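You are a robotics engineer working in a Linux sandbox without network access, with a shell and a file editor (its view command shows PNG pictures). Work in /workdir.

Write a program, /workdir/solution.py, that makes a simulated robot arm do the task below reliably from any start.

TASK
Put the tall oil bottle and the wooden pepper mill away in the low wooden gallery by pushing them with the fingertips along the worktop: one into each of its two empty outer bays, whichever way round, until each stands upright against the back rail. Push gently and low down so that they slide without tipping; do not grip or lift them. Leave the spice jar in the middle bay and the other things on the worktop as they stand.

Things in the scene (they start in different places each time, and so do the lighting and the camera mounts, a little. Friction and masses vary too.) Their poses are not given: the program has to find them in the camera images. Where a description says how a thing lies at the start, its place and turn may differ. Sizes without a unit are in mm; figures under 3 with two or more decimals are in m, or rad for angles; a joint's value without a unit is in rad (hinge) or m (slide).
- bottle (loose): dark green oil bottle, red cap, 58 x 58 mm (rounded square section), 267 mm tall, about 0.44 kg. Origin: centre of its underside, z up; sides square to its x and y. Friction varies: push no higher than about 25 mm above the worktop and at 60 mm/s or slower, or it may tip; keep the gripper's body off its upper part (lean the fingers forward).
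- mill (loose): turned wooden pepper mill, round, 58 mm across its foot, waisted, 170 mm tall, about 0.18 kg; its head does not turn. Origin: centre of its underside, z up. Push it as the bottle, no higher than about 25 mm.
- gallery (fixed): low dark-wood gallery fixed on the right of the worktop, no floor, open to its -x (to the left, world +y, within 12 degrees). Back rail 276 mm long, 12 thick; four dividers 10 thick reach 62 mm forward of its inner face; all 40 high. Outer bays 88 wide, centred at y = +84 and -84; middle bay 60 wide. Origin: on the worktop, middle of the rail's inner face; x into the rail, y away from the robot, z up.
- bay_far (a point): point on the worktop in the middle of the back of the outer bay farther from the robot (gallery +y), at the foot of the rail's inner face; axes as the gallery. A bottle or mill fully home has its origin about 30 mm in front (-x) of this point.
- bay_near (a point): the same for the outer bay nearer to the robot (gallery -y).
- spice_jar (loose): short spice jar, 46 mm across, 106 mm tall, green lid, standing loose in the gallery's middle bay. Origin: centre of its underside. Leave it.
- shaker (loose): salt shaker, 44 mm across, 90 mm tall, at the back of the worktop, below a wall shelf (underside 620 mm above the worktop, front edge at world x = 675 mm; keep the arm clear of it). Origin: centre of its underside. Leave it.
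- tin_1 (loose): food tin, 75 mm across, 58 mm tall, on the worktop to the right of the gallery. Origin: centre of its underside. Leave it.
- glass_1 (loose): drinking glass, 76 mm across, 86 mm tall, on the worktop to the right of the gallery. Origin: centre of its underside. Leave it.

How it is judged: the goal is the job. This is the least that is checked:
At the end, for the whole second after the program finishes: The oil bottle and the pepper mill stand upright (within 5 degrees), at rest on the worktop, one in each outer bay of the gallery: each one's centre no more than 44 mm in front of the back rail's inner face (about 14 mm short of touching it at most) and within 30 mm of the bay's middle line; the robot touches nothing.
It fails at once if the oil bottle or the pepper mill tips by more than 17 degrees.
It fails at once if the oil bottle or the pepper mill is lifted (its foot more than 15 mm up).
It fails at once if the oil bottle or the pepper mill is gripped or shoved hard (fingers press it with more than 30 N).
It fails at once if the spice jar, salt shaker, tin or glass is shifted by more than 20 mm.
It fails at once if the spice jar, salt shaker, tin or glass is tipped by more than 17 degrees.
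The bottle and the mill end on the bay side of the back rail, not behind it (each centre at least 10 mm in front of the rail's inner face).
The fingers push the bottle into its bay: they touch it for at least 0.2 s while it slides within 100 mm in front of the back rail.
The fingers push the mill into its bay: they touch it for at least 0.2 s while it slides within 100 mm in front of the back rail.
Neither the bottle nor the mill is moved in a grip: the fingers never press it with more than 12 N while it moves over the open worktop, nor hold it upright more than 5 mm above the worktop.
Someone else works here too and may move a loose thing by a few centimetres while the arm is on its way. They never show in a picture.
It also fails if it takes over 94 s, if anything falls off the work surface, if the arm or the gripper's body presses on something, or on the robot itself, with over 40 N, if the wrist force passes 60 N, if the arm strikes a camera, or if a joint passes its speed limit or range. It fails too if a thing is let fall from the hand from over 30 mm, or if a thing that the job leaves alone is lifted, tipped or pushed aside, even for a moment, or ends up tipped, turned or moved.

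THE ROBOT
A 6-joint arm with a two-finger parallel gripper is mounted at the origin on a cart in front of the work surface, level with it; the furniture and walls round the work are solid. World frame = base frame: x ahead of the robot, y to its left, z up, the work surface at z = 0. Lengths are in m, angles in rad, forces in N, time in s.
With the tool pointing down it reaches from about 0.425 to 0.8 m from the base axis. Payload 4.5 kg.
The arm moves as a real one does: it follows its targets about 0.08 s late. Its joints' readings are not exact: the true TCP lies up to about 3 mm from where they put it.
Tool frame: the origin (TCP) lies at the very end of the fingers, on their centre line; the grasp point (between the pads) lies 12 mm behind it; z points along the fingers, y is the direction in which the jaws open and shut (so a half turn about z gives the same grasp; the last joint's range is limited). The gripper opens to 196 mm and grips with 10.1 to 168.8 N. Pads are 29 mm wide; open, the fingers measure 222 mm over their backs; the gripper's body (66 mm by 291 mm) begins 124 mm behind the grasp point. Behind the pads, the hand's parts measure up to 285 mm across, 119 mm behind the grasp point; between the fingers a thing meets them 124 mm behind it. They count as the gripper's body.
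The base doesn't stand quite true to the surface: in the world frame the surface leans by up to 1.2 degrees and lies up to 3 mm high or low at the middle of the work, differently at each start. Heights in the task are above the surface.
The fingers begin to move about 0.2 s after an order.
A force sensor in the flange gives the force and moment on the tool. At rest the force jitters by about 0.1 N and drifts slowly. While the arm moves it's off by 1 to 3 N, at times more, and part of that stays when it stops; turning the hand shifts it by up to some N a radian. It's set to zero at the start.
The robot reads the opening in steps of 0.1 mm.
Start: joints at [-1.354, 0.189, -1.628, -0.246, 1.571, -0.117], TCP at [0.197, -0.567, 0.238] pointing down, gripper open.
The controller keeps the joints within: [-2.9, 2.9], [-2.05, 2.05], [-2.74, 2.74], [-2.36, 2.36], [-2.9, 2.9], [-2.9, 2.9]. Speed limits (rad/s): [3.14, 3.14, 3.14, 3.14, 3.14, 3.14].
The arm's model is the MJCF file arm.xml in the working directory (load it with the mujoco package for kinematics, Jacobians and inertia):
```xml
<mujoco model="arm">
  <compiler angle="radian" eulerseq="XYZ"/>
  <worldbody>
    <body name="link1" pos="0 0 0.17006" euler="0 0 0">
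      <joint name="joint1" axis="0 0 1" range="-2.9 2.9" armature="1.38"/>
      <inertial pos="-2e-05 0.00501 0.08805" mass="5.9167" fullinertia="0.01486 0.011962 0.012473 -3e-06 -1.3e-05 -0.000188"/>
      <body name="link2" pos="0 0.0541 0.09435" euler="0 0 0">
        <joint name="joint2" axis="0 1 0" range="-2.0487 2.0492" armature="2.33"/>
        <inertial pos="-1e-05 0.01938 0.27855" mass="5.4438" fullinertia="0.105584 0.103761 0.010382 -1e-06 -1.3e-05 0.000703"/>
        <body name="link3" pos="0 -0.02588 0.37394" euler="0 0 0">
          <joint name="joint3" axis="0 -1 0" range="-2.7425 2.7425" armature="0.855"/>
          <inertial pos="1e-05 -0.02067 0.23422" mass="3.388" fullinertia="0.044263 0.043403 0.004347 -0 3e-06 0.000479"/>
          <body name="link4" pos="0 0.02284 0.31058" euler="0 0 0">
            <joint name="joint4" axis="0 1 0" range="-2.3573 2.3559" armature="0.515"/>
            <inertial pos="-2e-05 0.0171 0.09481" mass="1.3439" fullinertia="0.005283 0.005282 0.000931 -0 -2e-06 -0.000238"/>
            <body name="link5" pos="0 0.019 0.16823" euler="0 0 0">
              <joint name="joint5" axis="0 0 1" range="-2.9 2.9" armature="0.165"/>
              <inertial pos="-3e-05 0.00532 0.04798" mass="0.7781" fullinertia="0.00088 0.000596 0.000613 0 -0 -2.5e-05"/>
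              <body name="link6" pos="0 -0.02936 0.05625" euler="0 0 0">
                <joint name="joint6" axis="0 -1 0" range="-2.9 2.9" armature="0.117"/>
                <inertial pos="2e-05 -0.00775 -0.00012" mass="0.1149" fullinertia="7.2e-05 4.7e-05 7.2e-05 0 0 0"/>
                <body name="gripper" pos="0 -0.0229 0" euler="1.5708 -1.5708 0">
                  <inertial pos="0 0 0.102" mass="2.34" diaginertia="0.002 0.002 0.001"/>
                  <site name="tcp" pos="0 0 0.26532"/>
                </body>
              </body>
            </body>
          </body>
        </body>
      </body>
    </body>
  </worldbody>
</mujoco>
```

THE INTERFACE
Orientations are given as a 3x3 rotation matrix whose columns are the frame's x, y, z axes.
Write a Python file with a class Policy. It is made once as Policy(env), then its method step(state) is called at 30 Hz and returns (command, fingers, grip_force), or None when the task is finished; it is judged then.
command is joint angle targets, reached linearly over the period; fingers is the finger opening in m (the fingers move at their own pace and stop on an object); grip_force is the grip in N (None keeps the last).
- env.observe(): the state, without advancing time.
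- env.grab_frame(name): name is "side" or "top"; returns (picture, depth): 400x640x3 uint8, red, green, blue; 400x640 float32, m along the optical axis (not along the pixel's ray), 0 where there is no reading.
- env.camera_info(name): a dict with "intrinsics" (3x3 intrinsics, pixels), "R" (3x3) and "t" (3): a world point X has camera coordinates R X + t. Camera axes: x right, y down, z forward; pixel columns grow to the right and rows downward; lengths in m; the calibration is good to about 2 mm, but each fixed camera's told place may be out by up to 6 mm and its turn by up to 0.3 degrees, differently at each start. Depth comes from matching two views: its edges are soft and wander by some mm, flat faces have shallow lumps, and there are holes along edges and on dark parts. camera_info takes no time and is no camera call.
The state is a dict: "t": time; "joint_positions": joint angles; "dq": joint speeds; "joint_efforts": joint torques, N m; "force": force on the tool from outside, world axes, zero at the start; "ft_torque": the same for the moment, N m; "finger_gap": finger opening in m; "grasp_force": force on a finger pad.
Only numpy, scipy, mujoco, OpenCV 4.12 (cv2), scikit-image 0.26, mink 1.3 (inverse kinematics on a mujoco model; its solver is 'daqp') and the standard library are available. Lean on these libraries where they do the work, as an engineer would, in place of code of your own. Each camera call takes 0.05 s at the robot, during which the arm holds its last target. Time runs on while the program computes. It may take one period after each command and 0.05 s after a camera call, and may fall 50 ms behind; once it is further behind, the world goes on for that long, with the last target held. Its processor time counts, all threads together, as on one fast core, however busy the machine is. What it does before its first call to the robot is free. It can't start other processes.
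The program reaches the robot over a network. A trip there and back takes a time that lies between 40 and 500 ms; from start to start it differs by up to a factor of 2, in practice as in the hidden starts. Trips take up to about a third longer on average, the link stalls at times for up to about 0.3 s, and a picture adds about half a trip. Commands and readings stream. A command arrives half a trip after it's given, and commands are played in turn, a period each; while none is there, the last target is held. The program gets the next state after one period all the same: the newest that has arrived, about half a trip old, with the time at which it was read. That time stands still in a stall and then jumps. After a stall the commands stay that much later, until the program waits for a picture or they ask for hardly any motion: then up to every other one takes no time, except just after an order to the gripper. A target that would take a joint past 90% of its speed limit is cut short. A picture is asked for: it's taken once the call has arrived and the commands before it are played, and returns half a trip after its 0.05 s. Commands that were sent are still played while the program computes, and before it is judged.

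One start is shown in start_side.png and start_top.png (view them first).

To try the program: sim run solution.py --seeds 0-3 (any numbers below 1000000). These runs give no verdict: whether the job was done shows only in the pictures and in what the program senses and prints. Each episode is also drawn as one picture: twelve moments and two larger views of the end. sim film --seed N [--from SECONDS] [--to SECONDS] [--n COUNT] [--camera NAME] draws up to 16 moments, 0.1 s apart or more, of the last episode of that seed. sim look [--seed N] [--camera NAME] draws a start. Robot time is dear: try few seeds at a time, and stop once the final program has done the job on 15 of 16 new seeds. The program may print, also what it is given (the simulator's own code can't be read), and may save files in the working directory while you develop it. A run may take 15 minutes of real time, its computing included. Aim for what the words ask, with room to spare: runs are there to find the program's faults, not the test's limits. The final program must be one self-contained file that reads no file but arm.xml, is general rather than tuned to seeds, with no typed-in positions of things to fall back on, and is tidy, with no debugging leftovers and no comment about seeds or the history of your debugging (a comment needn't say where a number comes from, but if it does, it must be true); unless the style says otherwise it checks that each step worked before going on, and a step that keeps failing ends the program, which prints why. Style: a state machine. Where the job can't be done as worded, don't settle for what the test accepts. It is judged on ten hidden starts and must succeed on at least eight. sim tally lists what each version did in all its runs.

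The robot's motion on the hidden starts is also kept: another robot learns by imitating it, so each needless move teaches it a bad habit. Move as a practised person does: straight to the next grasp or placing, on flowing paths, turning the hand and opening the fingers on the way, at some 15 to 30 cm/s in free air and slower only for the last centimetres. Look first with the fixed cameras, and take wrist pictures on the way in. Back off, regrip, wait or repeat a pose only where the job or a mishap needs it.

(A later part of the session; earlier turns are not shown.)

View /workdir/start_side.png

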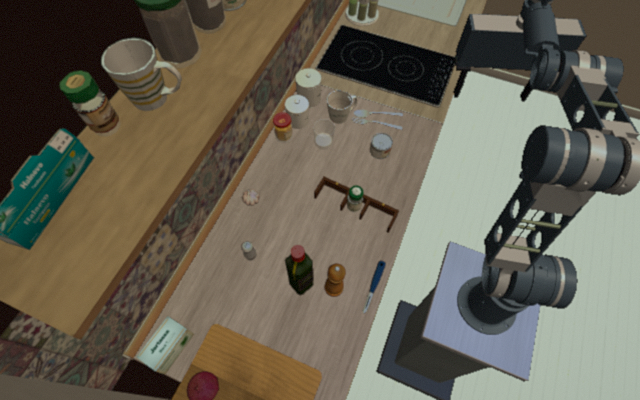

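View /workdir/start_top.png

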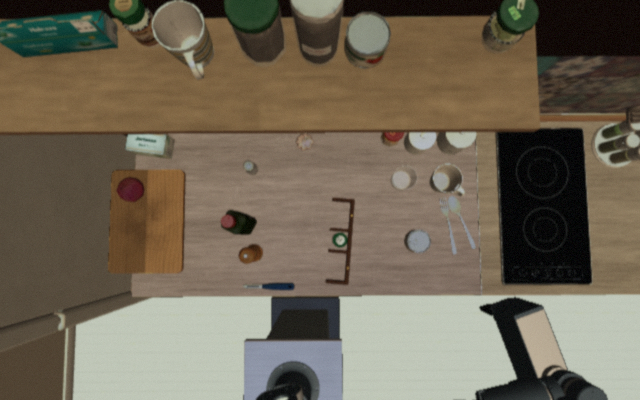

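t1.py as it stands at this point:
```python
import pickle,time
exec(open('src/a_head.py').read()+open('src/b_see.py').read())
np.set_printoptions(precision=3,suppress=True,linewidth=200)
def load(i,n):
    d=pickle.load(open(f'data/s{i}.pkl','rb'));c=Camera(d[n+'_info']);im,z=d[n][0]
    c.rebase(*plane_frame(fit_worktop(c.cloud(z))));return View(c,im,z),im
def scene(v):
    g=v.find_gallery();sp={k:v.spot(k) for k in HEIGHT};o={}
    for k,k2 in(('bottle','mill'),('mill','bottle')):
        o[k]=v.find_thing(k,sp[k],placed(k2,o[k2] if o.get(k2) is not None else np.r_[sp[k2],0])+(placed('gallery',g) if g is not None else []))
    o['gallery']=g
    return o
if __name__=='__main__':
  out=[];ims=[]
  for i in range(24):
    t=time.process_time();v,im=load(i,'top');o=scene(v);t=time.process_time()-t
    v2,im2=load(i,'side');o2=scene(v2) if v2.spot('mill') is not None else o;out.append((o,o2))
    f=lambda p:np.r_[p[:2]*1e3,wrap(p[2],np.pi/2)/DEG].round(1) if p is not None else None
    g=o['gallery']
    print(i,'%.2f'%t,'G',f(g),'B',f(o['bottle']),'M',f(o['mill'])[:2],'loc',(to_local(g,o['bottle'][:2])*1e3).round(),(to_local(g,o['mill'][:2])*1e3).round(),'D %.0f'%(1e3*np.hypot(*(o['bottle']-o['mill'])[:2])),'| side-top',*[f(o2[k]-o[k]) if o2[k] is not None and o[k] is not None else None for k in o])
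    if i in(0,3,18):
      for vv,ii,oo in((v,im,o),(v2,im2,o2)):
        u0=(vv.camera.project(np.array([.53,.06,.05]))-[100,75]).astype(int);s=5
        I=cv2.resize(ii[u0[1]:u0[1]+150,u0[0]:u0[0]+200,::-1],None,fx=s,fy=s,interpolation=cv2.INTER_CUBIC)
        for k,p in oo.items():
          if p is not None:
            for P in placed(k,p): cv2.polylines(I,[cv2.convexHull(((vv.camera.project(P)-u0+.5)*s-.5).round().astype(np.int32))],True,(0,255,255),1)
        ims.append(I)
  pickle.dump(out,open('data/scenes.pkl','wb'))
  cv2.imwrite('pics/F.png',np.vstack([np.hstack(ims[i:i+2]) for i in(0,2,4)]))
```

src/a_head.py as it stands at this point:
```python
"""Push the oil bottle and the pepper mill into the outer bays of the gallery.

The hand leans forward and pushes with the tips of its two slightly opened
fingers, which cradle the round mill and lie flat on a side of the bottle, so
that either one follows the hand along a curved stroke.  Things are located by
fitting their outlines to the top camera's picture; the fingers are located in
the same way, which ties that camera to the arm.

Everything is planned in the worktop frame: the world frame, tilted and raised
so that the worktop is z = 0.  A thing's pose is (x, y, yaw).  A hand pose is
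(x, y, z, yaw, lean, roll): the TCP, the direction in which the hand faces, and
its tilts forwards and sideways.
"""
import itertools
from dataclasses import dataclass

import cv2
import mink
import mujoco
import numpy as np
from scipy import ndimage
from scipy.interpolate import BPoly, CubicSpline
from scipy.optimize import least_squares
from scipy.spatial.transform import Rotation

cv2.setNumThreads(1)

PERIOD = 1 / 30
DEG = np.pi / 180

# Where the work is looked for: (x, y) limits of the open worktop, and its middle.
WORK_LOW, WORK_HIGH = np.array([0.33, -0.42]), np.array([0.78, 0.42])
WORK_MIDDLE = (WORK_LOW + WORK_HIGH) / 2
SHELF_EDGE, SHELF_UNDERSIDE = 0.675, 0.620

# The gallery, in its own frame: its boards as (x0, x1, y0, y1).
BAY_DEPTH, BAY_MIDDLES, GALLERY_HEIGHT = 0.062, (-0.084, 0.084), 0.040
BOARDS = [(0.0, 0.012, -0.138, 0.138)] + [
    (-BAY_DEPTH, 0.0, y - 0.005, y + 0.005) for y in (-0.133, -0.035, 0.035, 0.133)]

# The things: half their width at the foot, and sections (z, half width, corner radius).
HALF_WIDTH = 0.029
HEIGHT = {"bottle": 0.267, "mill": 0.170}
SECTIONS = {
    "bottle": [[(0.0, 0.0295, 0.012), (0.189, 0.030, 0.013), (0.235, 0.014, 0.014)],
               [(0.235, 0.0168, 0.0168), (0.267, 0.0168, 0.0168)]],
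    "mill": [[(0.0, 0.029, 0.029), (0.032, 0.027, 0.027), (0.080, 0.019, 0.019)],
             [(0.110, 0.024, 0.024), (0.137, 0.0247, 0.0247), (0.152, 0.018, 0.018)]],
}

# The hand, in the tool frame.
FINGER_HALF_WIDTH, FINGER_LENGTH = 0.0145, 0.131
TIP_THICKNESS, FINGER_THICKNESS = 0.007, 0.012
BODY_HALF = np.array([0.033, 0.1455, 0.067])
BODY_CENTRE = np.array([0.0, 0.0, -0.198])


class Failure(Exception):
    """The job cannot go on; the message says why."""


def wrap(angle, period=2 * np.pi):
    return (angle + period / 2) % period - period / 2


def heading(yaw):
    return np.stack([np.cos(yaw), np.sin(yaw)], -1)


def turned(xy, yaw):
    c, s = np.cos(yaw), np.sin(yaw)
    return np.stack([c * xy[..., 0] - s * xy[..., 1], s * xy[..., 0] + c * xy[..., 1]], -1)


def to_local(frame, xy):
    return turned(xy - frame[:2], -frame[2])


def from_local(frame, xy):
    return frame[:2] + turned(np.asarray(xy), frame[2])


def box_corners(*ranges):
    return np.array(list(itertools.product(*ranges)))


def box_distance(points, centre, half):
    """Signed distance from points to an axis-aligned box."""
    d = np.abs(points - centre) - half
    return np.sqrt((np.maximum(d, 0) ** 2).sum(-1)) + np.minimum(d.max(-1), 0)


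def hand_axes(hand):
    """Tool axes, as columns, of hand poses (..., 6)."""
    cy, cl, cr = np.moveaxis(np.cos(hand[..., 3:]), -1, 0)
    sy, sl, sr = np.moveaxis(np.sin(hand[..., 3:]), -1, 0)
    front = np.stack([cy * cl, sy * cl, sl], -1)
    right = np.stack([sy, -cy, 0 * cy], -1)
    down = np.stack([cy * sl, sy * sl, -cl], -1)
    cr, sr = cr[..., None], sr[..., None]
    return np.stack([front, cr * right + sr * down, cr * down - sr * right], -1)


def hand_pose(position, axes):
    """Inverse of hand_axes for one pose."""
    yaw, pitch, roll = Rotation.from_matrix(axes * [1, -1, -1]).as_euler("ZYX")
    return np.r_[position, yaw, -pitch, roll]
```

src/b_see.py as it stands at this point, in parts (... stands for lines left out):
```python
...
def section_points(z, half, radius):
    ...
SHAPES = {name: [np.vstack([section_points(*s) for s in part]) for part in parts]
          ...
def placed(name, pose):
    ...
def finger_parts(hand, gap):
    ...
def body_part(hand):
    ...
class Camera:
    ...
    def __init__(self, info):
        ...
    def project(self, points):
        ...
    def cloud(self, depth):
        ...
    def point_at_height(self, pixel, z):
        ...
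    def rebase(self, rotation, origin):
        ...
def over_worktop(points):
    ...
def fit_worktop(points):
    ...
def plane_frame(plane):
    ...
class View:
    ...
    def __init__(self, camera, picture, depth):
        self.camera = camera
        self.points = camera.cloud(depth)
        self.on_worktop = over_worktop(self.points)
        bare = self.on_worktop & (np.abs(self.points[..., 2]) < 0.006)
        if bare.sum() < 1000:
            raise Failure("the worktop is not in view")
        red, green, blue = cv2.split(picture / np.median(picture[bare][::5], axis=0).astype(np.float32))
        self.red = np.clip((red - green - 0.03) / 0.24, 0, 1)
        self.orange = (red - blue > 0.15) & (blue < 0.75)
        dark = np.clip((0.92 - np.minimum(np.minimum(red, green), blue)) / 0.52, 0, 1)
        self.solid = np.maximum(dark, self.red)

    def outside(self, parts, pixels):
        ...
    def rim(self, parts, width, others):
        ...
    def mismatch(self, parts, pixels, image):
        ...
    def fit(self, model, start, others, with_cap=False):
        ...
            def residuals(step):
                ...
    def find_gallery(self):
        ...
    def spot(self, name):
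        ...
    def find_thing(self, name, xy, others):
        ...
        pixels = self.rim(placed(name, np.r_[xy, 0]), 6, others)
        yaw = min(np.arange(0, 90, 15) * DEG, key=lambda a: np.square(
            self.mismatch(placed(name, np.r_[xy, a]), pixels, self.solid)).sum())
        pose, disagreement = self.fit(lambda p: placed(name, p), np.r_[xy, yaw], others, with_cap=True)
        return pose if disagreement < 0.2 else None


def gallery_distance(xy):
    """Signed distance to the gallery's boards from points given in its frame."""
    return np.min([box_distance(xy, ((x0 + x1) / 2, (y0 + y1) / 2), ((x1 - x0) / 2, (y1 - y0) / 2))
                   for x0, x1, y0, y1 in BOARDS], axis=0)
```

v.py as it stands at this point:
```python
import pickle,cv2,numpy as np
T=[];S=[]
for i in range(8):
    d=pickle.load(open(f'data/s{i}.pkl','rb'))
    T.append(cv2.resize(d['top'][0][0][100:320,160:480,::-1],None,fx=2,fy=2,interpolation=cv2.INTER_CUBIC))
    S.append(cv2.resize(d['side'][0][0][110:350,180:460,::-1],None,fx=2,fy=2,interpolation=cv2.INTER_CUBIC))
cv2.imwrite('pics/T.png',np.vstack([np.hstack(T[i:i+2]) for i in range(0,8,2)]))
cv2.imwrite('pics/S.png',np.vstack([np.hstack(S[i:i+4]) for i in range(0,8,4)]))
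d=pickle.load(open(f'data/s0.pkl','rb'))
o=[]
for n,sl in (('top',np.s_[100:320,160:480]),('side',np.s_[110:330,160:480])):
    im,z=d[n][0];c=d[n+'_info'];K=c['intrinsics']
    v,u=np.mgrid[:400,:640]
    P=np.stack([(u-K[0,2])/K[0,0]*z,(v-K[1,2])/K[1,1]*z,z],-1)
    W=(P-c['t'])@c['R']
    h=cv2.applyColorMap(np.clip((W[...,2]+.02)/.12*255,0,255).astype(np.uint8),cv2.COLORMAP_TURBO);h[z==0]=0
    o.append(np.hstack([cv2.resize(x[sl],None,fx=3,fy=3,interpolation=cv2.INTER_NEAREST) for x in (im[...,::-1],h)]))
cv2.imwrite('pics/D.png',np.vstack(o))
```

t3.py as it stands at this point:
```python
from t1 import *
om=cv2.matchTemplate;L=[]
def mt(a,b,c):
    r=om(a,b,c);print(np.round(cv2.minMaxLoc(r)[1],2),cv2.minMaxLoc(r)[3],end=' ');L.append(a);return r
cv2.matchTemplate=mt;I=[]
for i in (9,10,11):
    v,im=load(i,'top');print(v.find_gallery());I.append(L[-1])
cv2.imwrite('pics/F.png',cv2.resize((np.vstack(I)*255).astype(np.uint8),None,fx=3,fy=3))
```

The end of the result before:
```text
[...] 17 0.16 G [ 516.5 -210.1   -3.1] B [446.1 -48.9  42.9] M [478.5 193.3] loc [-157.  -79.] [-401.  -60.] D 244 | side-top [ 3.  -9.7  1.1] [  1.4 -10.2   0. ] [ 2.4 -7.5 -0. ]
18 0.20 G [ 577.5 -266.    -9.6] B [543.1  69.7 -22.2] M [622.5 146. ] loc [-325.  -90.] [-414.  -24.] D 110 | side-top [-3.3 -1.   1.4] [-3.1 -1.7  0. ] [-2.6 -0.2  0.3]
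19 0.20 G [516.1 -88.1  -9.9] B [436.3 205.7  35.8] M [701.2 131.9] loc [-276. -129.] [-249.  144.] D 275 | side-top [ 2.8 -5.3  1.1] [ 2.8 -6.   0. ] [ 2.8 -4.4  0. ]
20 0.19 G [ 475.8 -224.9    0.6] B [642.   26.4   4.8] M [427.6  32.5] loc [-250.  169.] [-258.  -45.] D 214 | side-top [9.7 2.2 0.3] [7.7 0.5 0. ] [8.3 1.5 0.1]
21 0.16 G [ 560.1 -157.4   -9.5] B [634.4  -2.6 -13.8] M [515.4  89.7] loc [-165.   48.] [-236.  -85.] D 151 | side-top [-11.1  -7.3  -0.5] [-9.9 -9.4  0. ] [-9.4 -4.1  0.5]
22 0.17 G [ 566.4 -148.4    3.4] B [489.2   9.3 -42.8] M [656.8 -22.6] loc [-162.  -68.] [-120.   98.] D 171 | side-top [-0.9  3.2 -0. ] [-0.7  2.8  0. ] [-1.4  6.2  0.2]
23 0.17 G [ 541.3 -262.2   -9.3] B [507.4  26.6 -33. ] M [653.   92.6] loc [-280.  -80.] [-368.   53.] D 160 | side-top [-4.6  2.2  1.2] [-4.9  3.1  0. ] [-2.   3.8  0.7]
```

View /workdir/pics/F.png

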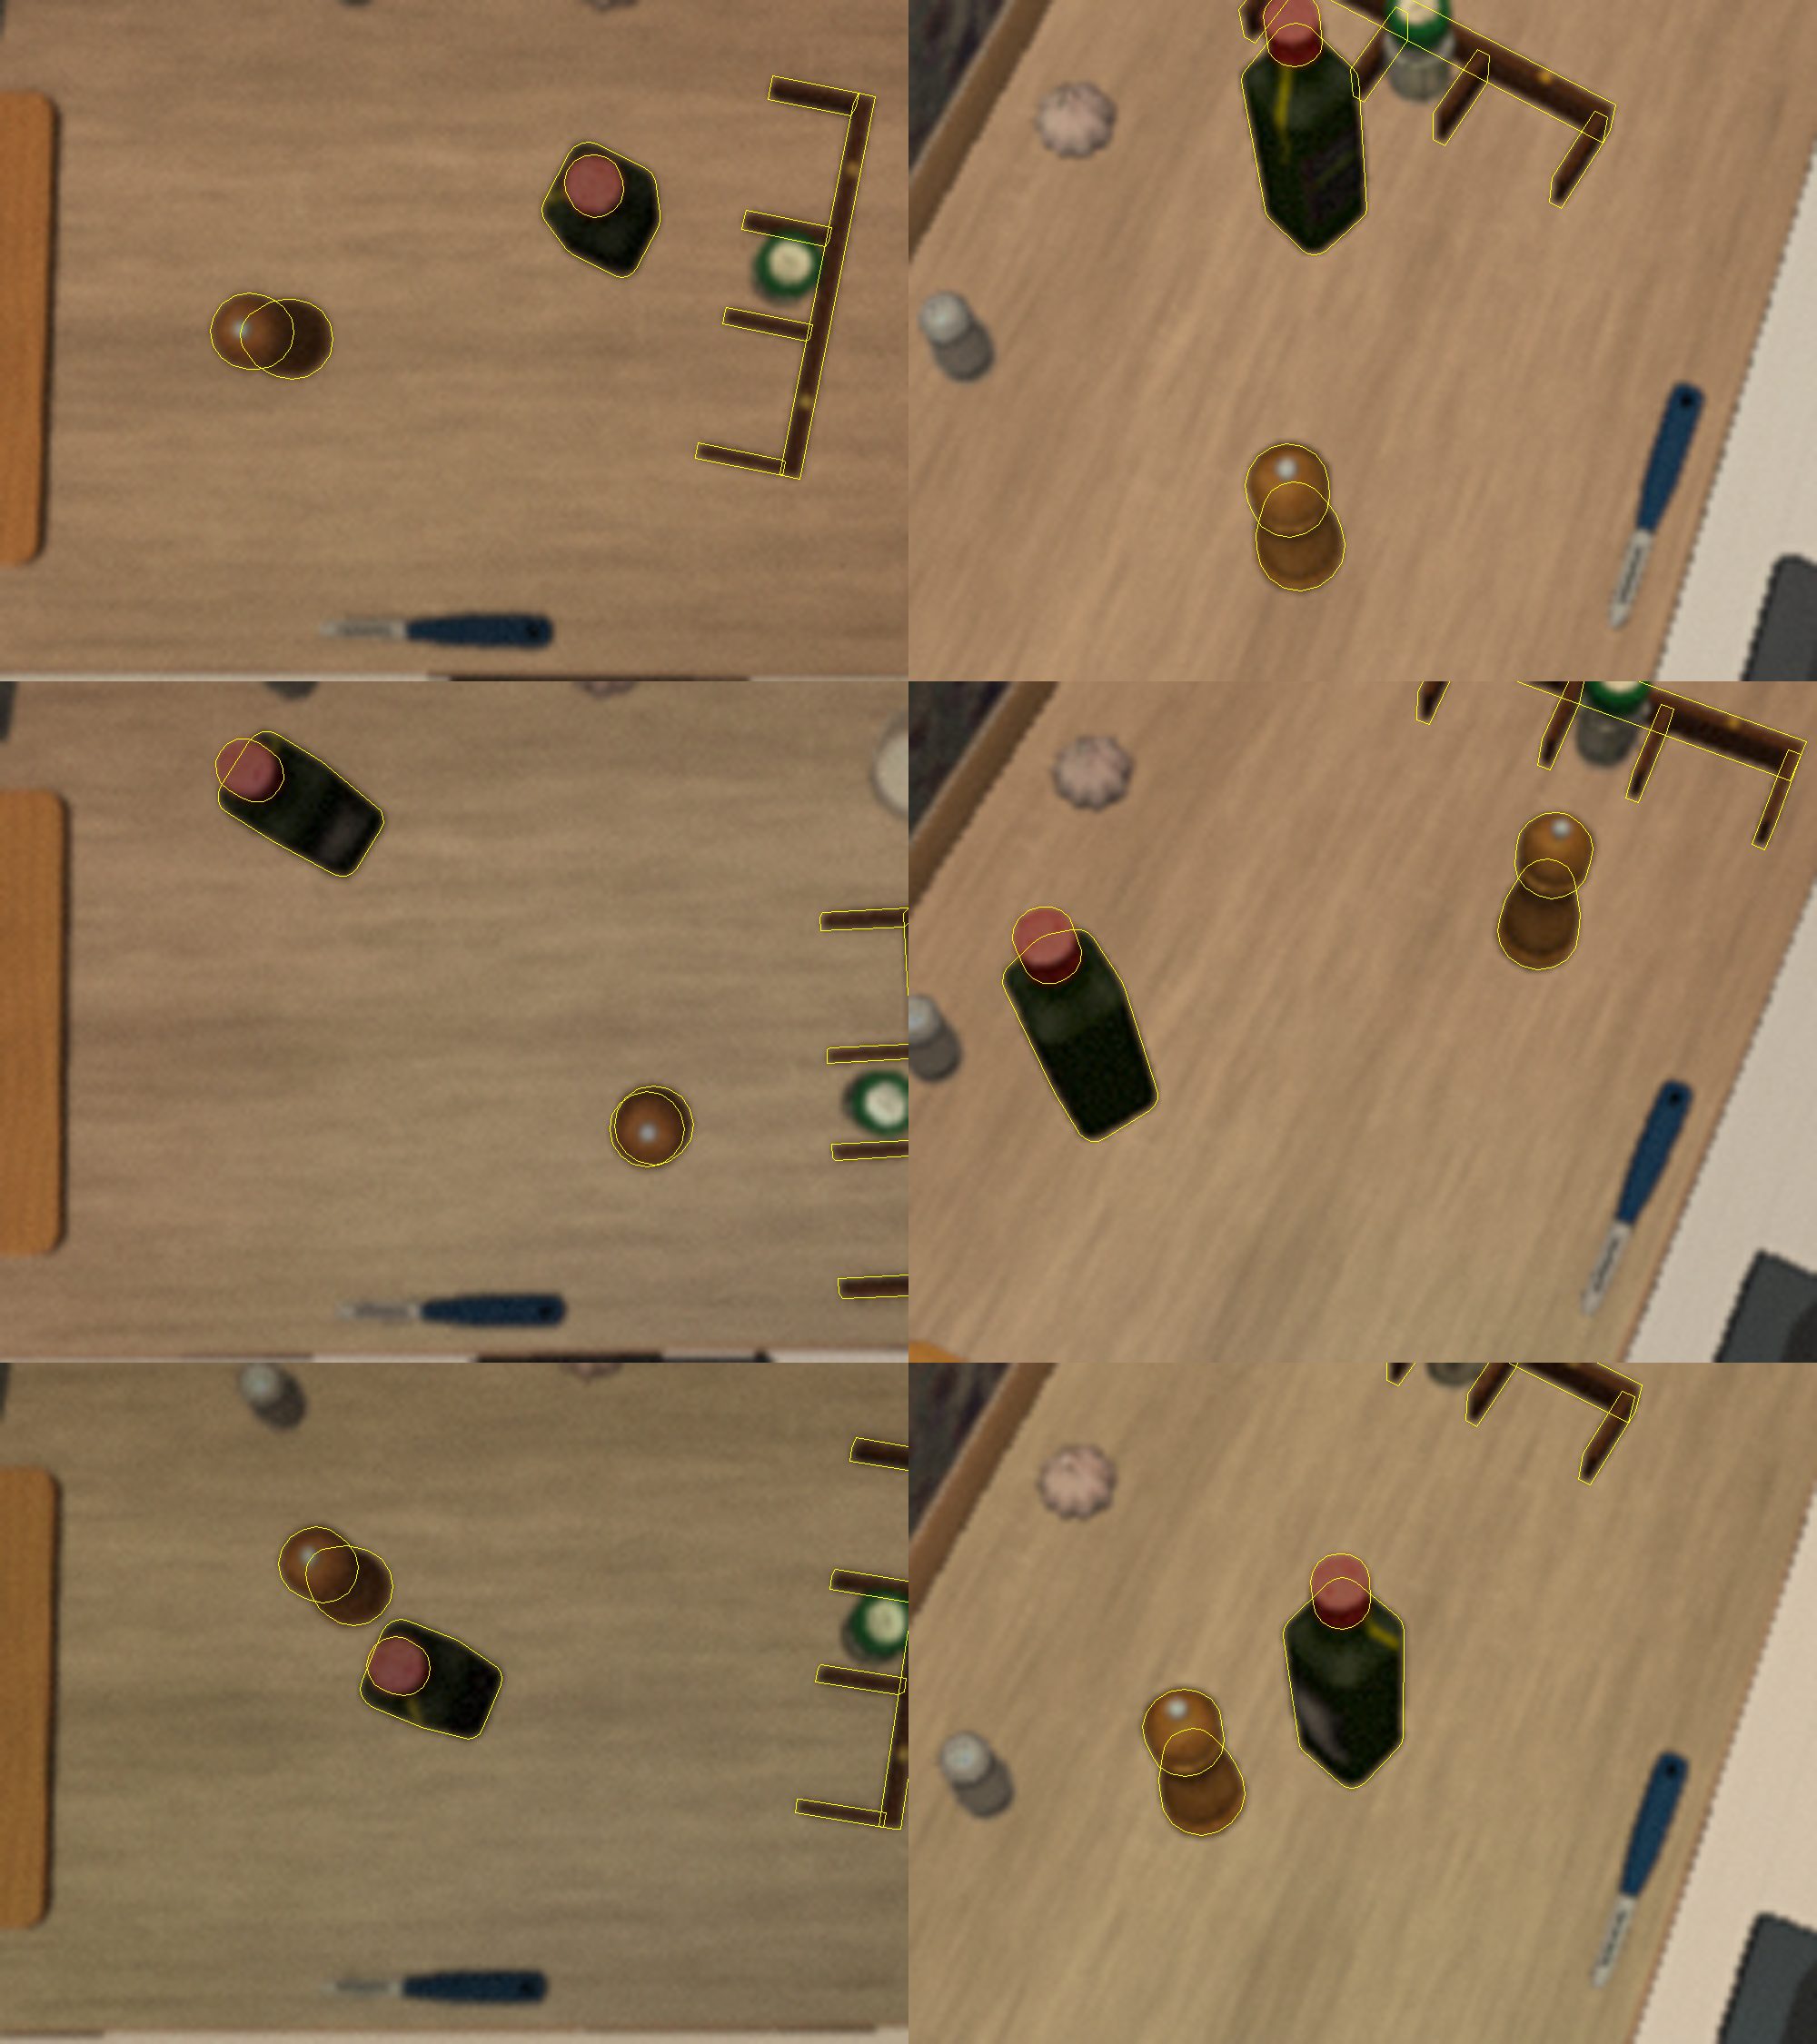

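```bash
cd /workdir; export OMP_NUM_THREADS=1 OPENBLAS_NUM_THREADS=1; python - <<'E'
s=open('src/a_head.py').read()
a=s.index('def hand_axes')
s=s[:a]+'''def hand_axes(hand):
    """Tool axes, as columns, of hand poses (..., 6)."""
    angles = hand[..., [3, 5, 4]].reshape(-1, 3) * [1, 1, -1]
    axes = Rotation.from_euler("ZXY", angles).as_matrix() * [1, -1, -1]
    return axes.reshape(hand.shape[:-1] + (3, 3))


def hand_pose(position, axes):
    """Inverse of hand_axes for one pose."""
    yaw, roll, pitch = Rotation.from_matrix(axes * [1, -1, -1]).as_euler("ZXY")
    return np.r_[position, yaw, -pitch, roll]


'''
s=s.replace('''def box_distance(points, centre, half):
    """Signed distance from points to an axis-aligned box."""
    d = np.abs(points - centre) - half
    return np.sqrt((np.maximum(d, 0) ** 2).sum(-1)) + np.minimum(d.max(-1), 0)
''','''def box_distance(points, centre, half):
    """Signed distance from points to an axis-aligned box."""
    d = np.array([np.abs(points[..., i] - c) - h for i, (c, h) in enumerate(zip(centre, half))])
    return np.sqrt((np.maximum(d, 0) ** 2).sum(0)) + np.minimum(d.max(0), 0)
''')
open('src/a_head.py','w').write(s)
s=open('src/b_see.py').read()
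s=s.replace('''        self.solid = np.maximum(dark, self.red)
''','''        self.solid = np.maximum(dark, self.red)
        self.not_wood = (self.solid > 0.6) | (blue - red > 0.2)
''').replace('''

def gallery_distance(xy):''','''
    def obstacle_points(self, known, gallery):
        """Points on whatever stands about, other than the known parts and the gallery."""
        def covered(parts):
            mask = np.zeros(self.solid.shape, np.uint8)
            for part in parts:
                cv2.fillConvexPoly(mask, cv2.convexHull(self.camera.project(part).round().astype(np.int32)), 1)
            return cv2.dilate(mask, np.ones((11, 11), np.uint8)) > 0

        z = self.points[..., 2]
        raised = (z > 0.016) | (self.not_wood & self.on_worktop & (z > -0.01))
        raised &= ~covered(known) & ~(covered(placed("gallery", gallery)) & (z < 0.06))
        return self.points[ndimage.binary_opening(raised, np.ones((2, 2)))]


def gallery_distance(xy, boards=BOARDS):''').replace("for x0, x1, y0, y1 in BOARDS], axis","for x0, x1, y0, y1 in boards], axis")
open('src/b_see.py','w').write(s)
E
cat > src/c_plan.py <<'E'
# ---------------------------------------------------------------- clearances

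# Balls (z, radius) up the axis of each thing that together enclose it.
BALLS = {"bottle": np.array([(0.02, 0.037), (0.05, 0.037), (0.08, 0.037), (0.11, 0.037), (0.14, 0.037),
                             (0.175, 0.038), (0.215, 0.028), (0.252, 0.022)]),
         "mill": np.array([(0.02, 0.030), (0.06, 0.027), (0.11, 0.027), (0.143, 0.028)])}

# Points on the edges of the gripper's body, in the tool frame.
BODY_POINTS = BODY_CENTRE + BODY_HALF * np.vstack([
    box_corners((-1,), np.linspace(-1, 1, 9), (1,)), box_corners((1,), np.linspace(-1, 1, 5), (1,)),
    box_corners((-1, 1), (-1, 1), (-1,))])

# The arm, from arm.xml: TCP to the axis of joint 5, along that axis to joint 4, and its offset from the base.
WRIST_BACK, WRIST_LINK, ARM_OFFSET, SHOULDER_HEIGHT = 0.31758, 0.22448, 0.07006, 0.26441
ARM_RADII = np.array([0.048, 0.042, 0.042, 0.042, 0.060, 0.060, 0.060])
SHOULDER_TO_JOINT4 = (0.178, 0.660)
JOINT4_MIN_RADIUS, JOINT6_LIMIT = 0.150, 2.75


def arm_posture(hand, axes):
    """Centres of the balls round the wrist, and the room (m) left in the arm's reach, for many poses."""
    along = axes[..., 2]
    wrist = hand[..., :3] - WRIST_BACK * along
    radius = np.maximum(np.hypot(wrist[..., 0], wrist[..., 1]), 0.1)
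    base = np.arctan2(wrist[..., 1], wrist[..., 0]) - np.arcsin(ARM_OFFSET / radius)
    across = np.stack([-np.sin(base), np.cos(base), 0 * base], -1)
    link = np.cross(along, across)
    link /= np.linalg.norm(link, axis=-1, keepdims=True)
    joint4 = wrist - WRIST_LINK * link
    out = (joint4[..., :2] * heading(base)).sum(-1)
    span = np.hypot(out, joint4[..., 2] - SHOULDER_HEIGHT)
    joint6 = np.arctan2(-(link * axes[..., 1]).sum(-1), (link * axes[..., 0]).sum(-1))
    joint6 = wrap(joint6 - np.pi / 2) + np.pi / 2
    room = np.min([span - SHOULDER_TO_JOINT4[0], SHOULDER_TO_JOINT4[1] - span, out - JOINT4_MIN_RADIUS,
                   0.1 * (JOINT6_LIMIT - joint6)], axis=0)
    centres = [wrist - d * link for d in (0, 0.05, 0.10, 0.15)] + [joint4 + d * across for d in (0.01, -0.035, -0.08)]
    return np.stack(centres, -2), room


class Surroundings:
    """The gallery, the shelf, and a distance map of all else that is to be left alone."""

    CELL = 0.0125
    LOW, SHAPE = np.array([0.15, -0.75]), (60, 120)
    LEVELS = 34

    def __init__(self, gallery, points):
        self.gallery = gallery
        self.shift = np.zeros(2)
        self.heights = self.height_map(points)
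        self.heights[self.heights > 0.35] = np.inf
        self.rebuild()

    def height_map(self, points):
        cells = np.round((points[:, :2] - self.shift - self.LOW) / self.CELL).astype(int)
        inside = ((cells >= 0) & (cells < self.SHAPE)).all(1)
        heights = np.full(self.SHAPE, -1.0)
        np.maximum.at(heights, tuple(cells[inside].T), np.maximum(points[inside, 2], 0.007))
        return heights

    def rebuild(self):
        free = np.arange(self.LEVELS) * self.CELL > self.heights[..., None] + self.CELL / 2
        self.field = ndimage.distance_transform_edt(free, sampling=self.CELL)

    def update(self, points):
        """Add whatever has been put in a new place."""
        heights = self.height_map(points)
        new = heights > np.maximum(ndimage.maximum_filter(self.heights, 3), 0) + 0.03
        if new.sum() > 2:
            self.heights = np.maximum(self.heights, heights)
            self.rebuild()

    def move(self, shift):
        self.shift = self.shift + shift
        self.gallery = self.gallery + np.r_[shift, 0]

    def clutter_distance(self, points):
        cells = (points - np.r_[self.LOW + self.shift, 0]) / self.CELL
        return ndimage.map_coordinates(self.field, np.moveaxis(cells, -1, 0), order=1, mode="nearest")

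    def hand_room(self, hand, gap, things):
        """Distances of hand poses from the things, from the fixed surroundings, and from the limits of reach."""
        axes, tcp = hand_axes(hand), hand[..., None, :3]
        arm, reach = arm_posture(hand, axes)
        finger_half = (FINGER_HALF_WIDTH, gap / 2 + FINGER_THICKNESS, FINGER_LENGTH / 2)

        to_things = np.full(hand.shape[:-1], 1.0)
        for name, pose in things.items():
            z, radii = BALLS[name].T
            local = (np.c_[np.tile(pose[:2], (len(z), 1)), z] - tcp) @ axes
            to_hand = np.minimum(box_distance(local, BODY_CENTRE, BODY_HALF),
                                 box_distance(local, (0, 0, -FINGER_LENGTH / 2), finger_half)) - radii
            to_arm = np.linalg.norm(arm - np.r_[pose[:2], z[-1]], axis=-1) - ARM_RADII - radii[-1]
            to_things = np.min([to_things, to_hand.min(-1), to_arm.min(-1)], axis=0)

        tips = box_corners((-1, 1), (-1, 1), (0,)) * [FINGER_HALF_WIDTH, gap / 2 + TIP_THICKNESS, 0]
        points = tcp + np.vstack([tips, BODY_POINTS]) @ np.swapaxes(axes, -1, -2)
        points = np.concatenate([points, arm[..., (0, 4), :]], -2)
        radii = np.r_[np.zeros(len(tips) + len(BODY_POINTS)), ARM_RADII[[0, 4]]]
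        to_shelf = np.maximum(SHELF_EDGE - points[..., 0], SHELF_UNDERSIDE - points[..., 2]) - 0.015
        to_clutter = np.minimum(self.clutter_distance(points), to_shelf) - radii
        to_gallery = np.maximum(gallery_distance(to_local(self.gallery, points[..., :4, :2])),
                                points[..., :4, 2] - GALLERY_HEIGHT)
        body_height = points[..., 4:, 2].min(-1) - GALLERY_HEIGHT
        return to_things, np.min([to_clutter.min(-1), to_gallery.min(-1) + 0.008, body_height], axis=0), reach

    def thing_room(self, name, xy, yaw, others):
        """Distances of a sliding thing from the dividers, and from all else that stands on the worktop."""
        core = PUSH[name].flat
        local, turn = to_local(self.gallery, xy)[..., None, :], (yaw - self.gallery[2])[..., None]
        ends = np.array([(x0, y) for x0, _, y0, y1 in BOARDS[1:] for y in (y0, y1)])
        corners = local + turned(box_corners((-core, core), (-core, core)), turn)
        to_dividers = np.minimum(box_distance(turned(ends - local, -turn), (0, 0), (core, core)).min(-1),
                                 gallery_distance(corners, BOARDS[1:]).min(-1)) - (HALF_WIDTH - core)
        foot = np.concatenate([xy, 0 * xy[..., :1]], -1)
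        to_others = np.minimum(self.clutter_distance(foot), xy[..., 0] - WORK_LOW[0] + 0.025)
        for other, pose in others.items():
            to_others = np.minimum(to_others, np.linalg.norm(xy - pose[:2], axis=-1) - BALLS[other][0, 1])
        return to_dividers, to_others - BALLS[name][0, 1]


# ---------------------------------------------------------------- planning

@dataclass(frozen=True)
class PushModel:
    gap: float       # finger opening
    behind: float    # from the fingertips to the thing's axis
    flat: float      # half the width of its flat sides
    drag: float      # radius at which friction resists its turning
    support: float   # how far off centre the line of the push may cross the fingertips
    slant: float     # how far its motion may deviate from where the hand faces


PUSH = {"bottle": PushModel(gap=0.023, behind=0.029, flat=0.017, drag=0.031, support=0.011, slant=15 * DEG),
        "mill": PushModel(gap=0.038, behind=0.0205, flat=0.0, drag=0.025, support=0.013, slant=24 * DEG)}

TIP_CLEARANCE, PUSH_HEIGHT = 0.0065, 0.025
LEAN, LEAN_RANGE, ROLL_LIMIT = 28 * DEG, (20 * DEG, 38 * DEG), 18 * DEG
RUN_UP = 0.020
MARGIN, DIVIDER_MARGIN, TRAVEL_MARGIN = 0.018, 0.011, 0.045
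ALLOWED_SHORTFALL = 0.004


def bezier_basis(degree, count):
    return BPoly(np.eye(degree + 1)[:, None], [0, 1])(np.linspace(0, 1, count))


def pushing_hand(name, xy, yaw, lean, roll):
    """Hand poses that touch a thing at xy, as low as they safely can."""
    model = PUSH[name]
    z = (TIP_CLEARANCE + FINGER_HALF_WIDTH * np.sin(lean) * np.cos(roll)
         + (model.gap / 2 + TIP_THICKNESS) * (np.hypot(np.sin(roll), 0.03) - 0.03))
    front = np.stack([FINGER_HALF_WIDTH * np.cos(lean) + model.behind,
                      -FINGER_HALF_WIDTH * np.sin(lean) * np.sin(roll)], -1)
    return np.concatenate([xy - turned(front, yaw), np.stack([z, yaw, lean, roll], -1)], -1)


def backed_off(hand, back, up=0.0):
    moved = hand.copy()
    moved[..., :2] -= back * heading(hand[..., 3])
    moved[..., 2] += up
    return moved


def optimise(terms, start, scale, evaluations):
    """Minimise terms(batch) -> (costs, shortfalls in m); returns the values, their cost and worst shortfall."""
    def jacobian(x):
        rows = residuals(terms, x + np.vstack([0 * x, np.diag(1e-3 * scale)]))
        return ((rows[1:] - rows[0]) / (1e-3 * scale[:, None])).T

    result = least_squares(lambda x: residuals(terms, x[None])[0], start, jacobian, x_scale=scale,
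                           ftol=4e-3, max_nfev=evaluations)
    return result.x, 2 * result.cost, terms(result.x[None])[1].max()


def residuals(terms, batch):
    costs, shortfalls = terms(batch)
    return np.hstack([costs, 150 * np.maximum(shortfalls, 0)])


def best_of(terms, guesses, count):
    return guesses[np.argsort(np.square(residuals(terms, guesses)).sum(1))[:count]]


class Stroke:
    """One push of a thing, as Bezier curves for its place and for the hand's yaw and roll.

    Its values: four control points (8), the end's offset across the goal (1), yaws (6), rolls (3), lean (1).
    A stroke either ends against the rail of a bay or, with no bay, makes room anywhere on the worktop.
    """

    SCALE = np.r_[np.full(8, 0.03), 0.005, 0.005, np.full(6, 0.15), np.full(4, 0.1)]
    SAMPLES = 22
    BASES = {count: (bezier_basis(5, count), bezier_basis(2, count)) for count in (SAMPLES, 200)}

    def __init__(self, name, goal, bay, things, surroundings):
        self.name, self.bay, self.goal = name, bay, goal
        self.start = things[name]
        self.others = {other: pose for other, pose in things.items() if other != name}
        self.surroundings = surroundings
        self.values, self.cost, self.shortfall = None, np.inf, np.inf

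    @property
    def feasible(self):
        return self.shortfall < ALLOWED_SHORTFALL

    def curves(self, values, count):
        quintic, quadratic = self.BASES[count]
        points = from_local(self.goal, values[:, :10].reshape(-1, 5, 2))
        xy = quintic[:, :1] * self.start[:2] + quintic[:, 1:] @ points
        yaw, roll = values[:, 10:16] @ quintic.T, values[:, 16:19] @ quadratic.T
        return xy, pushing_hand(self.name, xy, yaw, values[:, 19:] + 0 * yaw, roll)

    def path(self):
        """The thing's places and the hand's poses, finely sampled."""
        xy, hand = self.curves(self.values[None], 200)
        return xy[0], hand[0]

    def terms(self, values):
        model = PUSH[self.name]
        xy, hand = self.curves(values, self.SAMPLES)
        z, yaw, lean, roll = np.moveaxis(hand[..., 2:], -1, 0)
        steps, turns = np.diff(xy, axis=1), np.diff(yaw)
        lengths = np.linalg.norm(steps, axis=-1) + 1e-6
        slant = wrap(np.arctan2(steps[..., 1], steps[..., 0]) - yaw[:, 1:] + turns / 2)
        off_centre = model.behind * np.sin(slant) + model.drag ** 2 * turns / lengths
        contact = z + FINGER_HALF_WIDTH * np.sin(lean) * np.cos(roll) + model.gap / 2 * np.abs(np.sin(roll))

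        with_run_up = np.concatenate([backed_off(hand[:, :1], RUN_UP + 0.005), hand], 1)
        to_things, to_fixed, reach = self.surroundings.hand_room(with_run_up, model.gap, self.others)
        to_dividers, to_others = self.surroundings.thing_room(self.name, xy, yaw, self.others)
        gained = np.cumsum(np.pad(lengths, ((0, 0), (1, 0))), 1) / 4
        shortfalls = [
            MARGIN - to_things, MARGIN - to_fixed, -reach,
            np.minimum(DIVIDER_MARGIN, to_dividers[:, :1] + gained) - to_dividers,
            np.minimum(MARGIN, to_others[:, :1] + gained) - to_others,
            2 * (np.abs(off_centre) - model.support), 0.06 * (np.abs(slant) - model.slant),
            contact - PUSH_HEIGHT, 0.1 * (np.abs(roll) - ROLL_LIMIT),
            0.3 * (LEAN_RANGE[0] - lean[:, :1]), 0.3 * (lean[:, :1] - LEAN_RANGE[1])]
        costs = [
            12 * lengths, 60 * np.diff(steps, axis=1).reshape(len(values), -1), 1.2 * turns, 0.2 * slant,
            0.35 * roll, 1.5 * (lean[:, :1] - LEAN), 4 * np.maximum(TRAVEL_MARGIN - to_things, 0)]
        end_turn = yaw[:, -1:] - self.goal[2]
        if self.bay is None:
            costs.append(30 * values[:, 8:10])
        else:
            costs += [1000 * values[:, 8:9], 100 * values[:, 9:10], 3 * slant[:, -2:],
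                      (15 if model.flat else 3) * end_turn]
        if model.flat:
            skew = wrap(yaw[:, :1] - self.start[2], np.pi / 2)
            costs.append(5 * skew)
            shortfalls.append(0.15 * (np.abs(skew) - 7 * DEG))
        return np.hstack(costs), np.hstack(shortfalls)

    def guesses(self, count):
        """Varied smooth curves from the start to the goal, with the hand facing along them."""
        rng = np.random.default_rng(0)
        start = to_local(self.goal, self.start[:2])
        length, direct = np.linalg.norm(start), np.arctan2(-start[1], -start[0])
        spread = np.linspace(0.05, 1, count)
        first = direct + spread * rng.uniform(-1.8, 1.8, count)
        if PUSH[self.name].flat:
            first -= wrap(first + self.goal[2] - self.start[2], np.pi / 2)
        handles = length * rng.uniform(0.15, 0.3, (2, count, 1))
        points = np.zeros((count, 6, 2))
        points[:, 0] = start
        points[:, 1] = start + handles[0] * heading(first)
        points[:, 2] = start + 2 * handles[0] * heading(0.7 * first + 0.3 * direct)
        points[:, 3, :1], points[:, 4, :1] = -2 * handles[1], -handles[1]
        points[:, 2:4, 1] += spread[:, None] * rng.normal(0, 0.05, (count, 1))
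        quintic = self.BASES[self.SAMPLES][0]
        tangents = np.gradient(quintic @ points, axis=1)
        yaws = np.unwrap(np.arctan2(tangents[..., 1], tangents[..., 0])) @ np.linalg.pinv(quintic).T
        rolls = spread[:, None] * rng.uniform(-ROLL_LIMIT, ROLL_LIMIT, (count, 1)) * [1, 1, 0.3]
        return np.c_[points[:, 1:].reshape(count, -1), yaws + self.goal[2], rolls, rng.uniform(*LEAN_RANGE, count)]

    def refine(self, values):
        found = optimise(self.terms, values, self.SCALE, 25)
        if found[1] < self.cost:
            self.values, self.cost, self.shortfall = found
        return self

    def solve(self, attempts):
        for guess in best_of(self.terms, self.guesses(40 * attempts), attempts):
            if self.refine(guess).feasible:
                break
        return self


def home_pose(gallery, bay):
    return np.r_[from_local(gallery, (-HALF_WIDTH, BAY_MIDDLES[bay])), gallery[2]]
E
cat > t4.py <<'E'
import pickle,time,sys
exec(open('src/a_head.py').read()+open('src/b_see.py').read()+open('src/c_plan.py').read())
np.set_printoptions(precision=3,suppress=True,linewidth=200)
def load(i):
    d=pickle.load(open(f'data/s{i}.pkl','rb'));c=Camera(d['top_info']);im,z=d['top'][0]
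    c.rebase(*plane_frame(fit_worktop(c.cloud(z))));v=View(c,im,z)
    o=dict(pickle.load(open('data/scenes.pkl','rb'))[i][0]);g=o.pop('gallery')
    P=v.obstacle_points(placed('bottle',o['bottle'])+placed('mill',o['mill']),g)
    P=P[(P[:,2]<.5)&(P[:,0]>.3)&~((P[:,1]<-.4)&(P[:,0]<.45)&(P[:,2]>.15))]
    return o,Surroundings(g,P)
if __name__=='__main__':
  m=mujoco.MjModel.from_xml_path('arm.xml');D=mujoco.MjData(m);D.qpos[:]=[.3,.4,-2.2,-1.,1.1,2.4];mujoco.mj_kinematics(m,D)
  h=hand_pose(D.site_xpos[0],D.site_xmat[0].reshape(3,3));print(h,arm_posture(h,hand_axes(h)),D.xpos[4:7])
  H=[]
  for i in range(24):
    o,S=load(i);s='';t=time.process_time()
    if i<4:H.append(np.clip((S.heights[::-1,::-1]+.03)*1500,0,255).astype(np.uint8))
    for a,b in(('bottle','mill'),('mill','bottle')):
      for bay in(0,1):
        k=Stroke(a,home_pose(S.gallery,bay),bay,o,S).solve(2)
        k2=Stroke(b,home_pose(S.gallery,1-bay),1-bay,{**o,a:k.goal},S).solve(2)
        s+=f' | {a[0]}{bay} {k.cost:6.1f} {k.shortfall*1e3:4.1f}, {k2.cost:6.1f} {k2.shortfall*1e3:4.1f} {"OK" if k.feasible and k2.feasible else "  "}'
    print(i,s,'%.2f'%(time.process_time()-t))
  cv2.imwrite('pics/F.png',cv2.resize(np.vstack([np.hstack(H[:2]),np.hstack(H[2:])]),None,fx=6,fy=6,interpolation=0))
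E
python t4.py
```

View /workdir/pics/F.png

```text
[ 0.52   0.084  0.053 -2.036  0.353  0.32 ] (array([[0.486, 0.224, 0.336],
       [0.438, 0.209, 0.338],
       [0.39 , 0.194, 0.339],
       [0.342, 0.179, 0.341],
       [0.268, 0.167, 0.343],
       [0.282, 0.124, 0.343],
       [0.295, 0.081, 0.343]]), np.float64(0.034999732269237076)) [[0.277 0.139 0.343]
 [0.432 0.207 0.338]
 [0.489 0.211 0.31 ]]
0  | b0  181.7 49.4,    6.8  6.8    | b1   23.8 15.8,    0.8 -3.2    | m0    8.7  5.2,   21.6 13.9    | m1  116.5 28.6,  227.1 40.9    1.02
1  | b0    1.1  0.2,    5.2  9.7    | b1    0.8  0.2,   15.7 11.9    | m0   20.1 10.1,    1.0  2.8    | m1   46.1 12.5,    0.8  0.1    1.30
2  | b0   19.7 12.6,    1.2  1.8    | b1    3.7  6.1,    0.3 -1.6    | m0    0.5  0.2,    2.6  5.7    | m1  217.1 63.9,    8.8  9.2    1.25
3  | b0   47.9 22.2,    0.9  1.0    | b1   23.8 11.5,    0.3  0.1    | m0    0.3  0.2,    4.9  6.3    | m1    0.5  0.3,    8.1 12.0    1.13
4  | b0    5.9  7.2,   29.0 14.3    | b1   34.5 22.1,   22.9 17.7    | m0  127.5 33.8,    3.6  4.8    | m1   56.1 18.0,    0.7  0.0    1.29
5  | b0    1.4  3.9,    1.1 -0.5 OK | b1    0.4  0.5,    0.8 -3.9 OK | m0   38.8 17.5,    0.3  0.0    | m1   70.8 24.2,    1.5  3.3    0.94
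6  | b0  107.9 44.6,    2.5  6.4    | b1   40.3 19.1,    0.2 -1.5    | m0    0.2 -0.7,    2.7  5.5    | m1    1.8  5.5,    2.5  0.8    1.19
7  | b0    3.6  4.6,    6.4  7.4    | b1    5.0  5.7,    0.9  1.5    | m0  220.8 70.1,    5.0  8.2    | m1   50.8 16.5,    0.2 -0.2    1.32
8  | b0    1.3  0.4,    1.2 -2.4 OK | b1    5.0  3.8,    1.2 -0.0 OK | m0  177.1 54.8,    0.7  0.0    | m1  226.3 65.9,    1.7  0.4    1.17
9  | b0    3.5  3.6,    0.6  0.2 OK | b1   24.5 19.0,    0.5  0.0    | m0  112.3 42.4,    0.2  0.1    | m1   97.5 40.9,    0.6  0.5    1.11
10  | b0    5.3  4.4,    9.3  9.9    | b1   11.0  7.1,    1.7  5.5    | m0   21.6 16.7,    7.7 12.0    | m1   36.1 13.1,    0.9  0.5    1.30
11  | b0    2.5  2.3,    0.9  0.1 OK | b1   12.9 10.7,    5.9  7.9    | m0  199.6 63.5,    1.3  0.1    | m1  131.1 49.8,    1.1  0.0    1.36
12  | b0    0.7  1.3,   29.6 15.1    | b1    0.8  1.4,   31.8 16.6    | m0   82.5 25.3,    0.6  0.1    | m1  125.9 55.1,    0.5  0.1    1.13
13  | b0    0.9  0.0,    3.8  6.6    | b1    4.3  5.2,    5.7  7.0    | m0    8.2  6.3,    5.3  8.2    | m1    7.0 10.1,    0.8 -2.2    1.26
14  | b0    0.8 -0.0,   10.9 12.7    | b1    0.9  0.2,   80.0 30.4    | m0   47.2 22.0,    0.9  0.1    | m1   13.4 13.1,    0.7 -1.2    1.12
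15  | b0    1.7  1.1,   17.2 13.7    | b1    9.5  6.1,    2.1  4.2    | m0    3.4  5.2,   10.0  8.8    | m1   17.7 14.1,    1.2  0.1    1.43
16  | b0   16.6 19.1,    0.2  0.0    | b1   37.3 20.4,    1.5  2.4    | m0    0.7  0.3,    1.2  0.0 OK | m1    2.5  4.8,    0.7 -0.5    1.21
17  | b0    0.4  0.6,    3.0  6.9    | b1   11.6 11.3,    1.0 -3.8    | m0   65.9 22.1,    4.5  8.0    | m1   29.7 18.6,    0.3  0.5    1.42
18  | b0   12.2 10.7,    2.1  2.7    | b1    2.6  1.7,    1.1 -2.6 OK | m0   32.7 17.7,    2.3  3.5    | m1   10.5  6.4,    0.6 -3.5    1.26
19  | b0    0.5  0.1,   82.5 34.5    | b1    1.4  1.0,   33.2 18.0    | m0   15.9 12.4,    0.9  0.2    | m1  176.5 47.7,    0.5  0.1    1.11
20  | b0   10.1  9.0,    0.8  0.6    | b1    2.3  4.5,    0.4  0.0    | m0    0.5  0.3,    3.4  5.6    | m1    1.1  0.6,    2.4  2.4 OK 1.21
21  | b0   98.4 24.6,    0.9  0.6    | b1   15.9  9.5,    0.3 -3.8    | m0    3.3  4.8,    1.7  5.5    | m1   66.6 20.0,   61.8 20.0    1.01
22  | b0    0.4  0.3,    0.1  0.0 OK | b1  117.7 25.8,   18.2 18.0    | m0   97.9 18.4,    0.7  0.5    | m1    0.7  0.8,    0.2 -0.0 OK 1.26
23  | b0    5.3 10.6,   16.9 12.3    | b1    2.1  4.2,    7.2 11.1    | m0   41.0 16.3,    2.2  5.4    | m1  176.4 36.4,    0.5  0.1    1.64
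```

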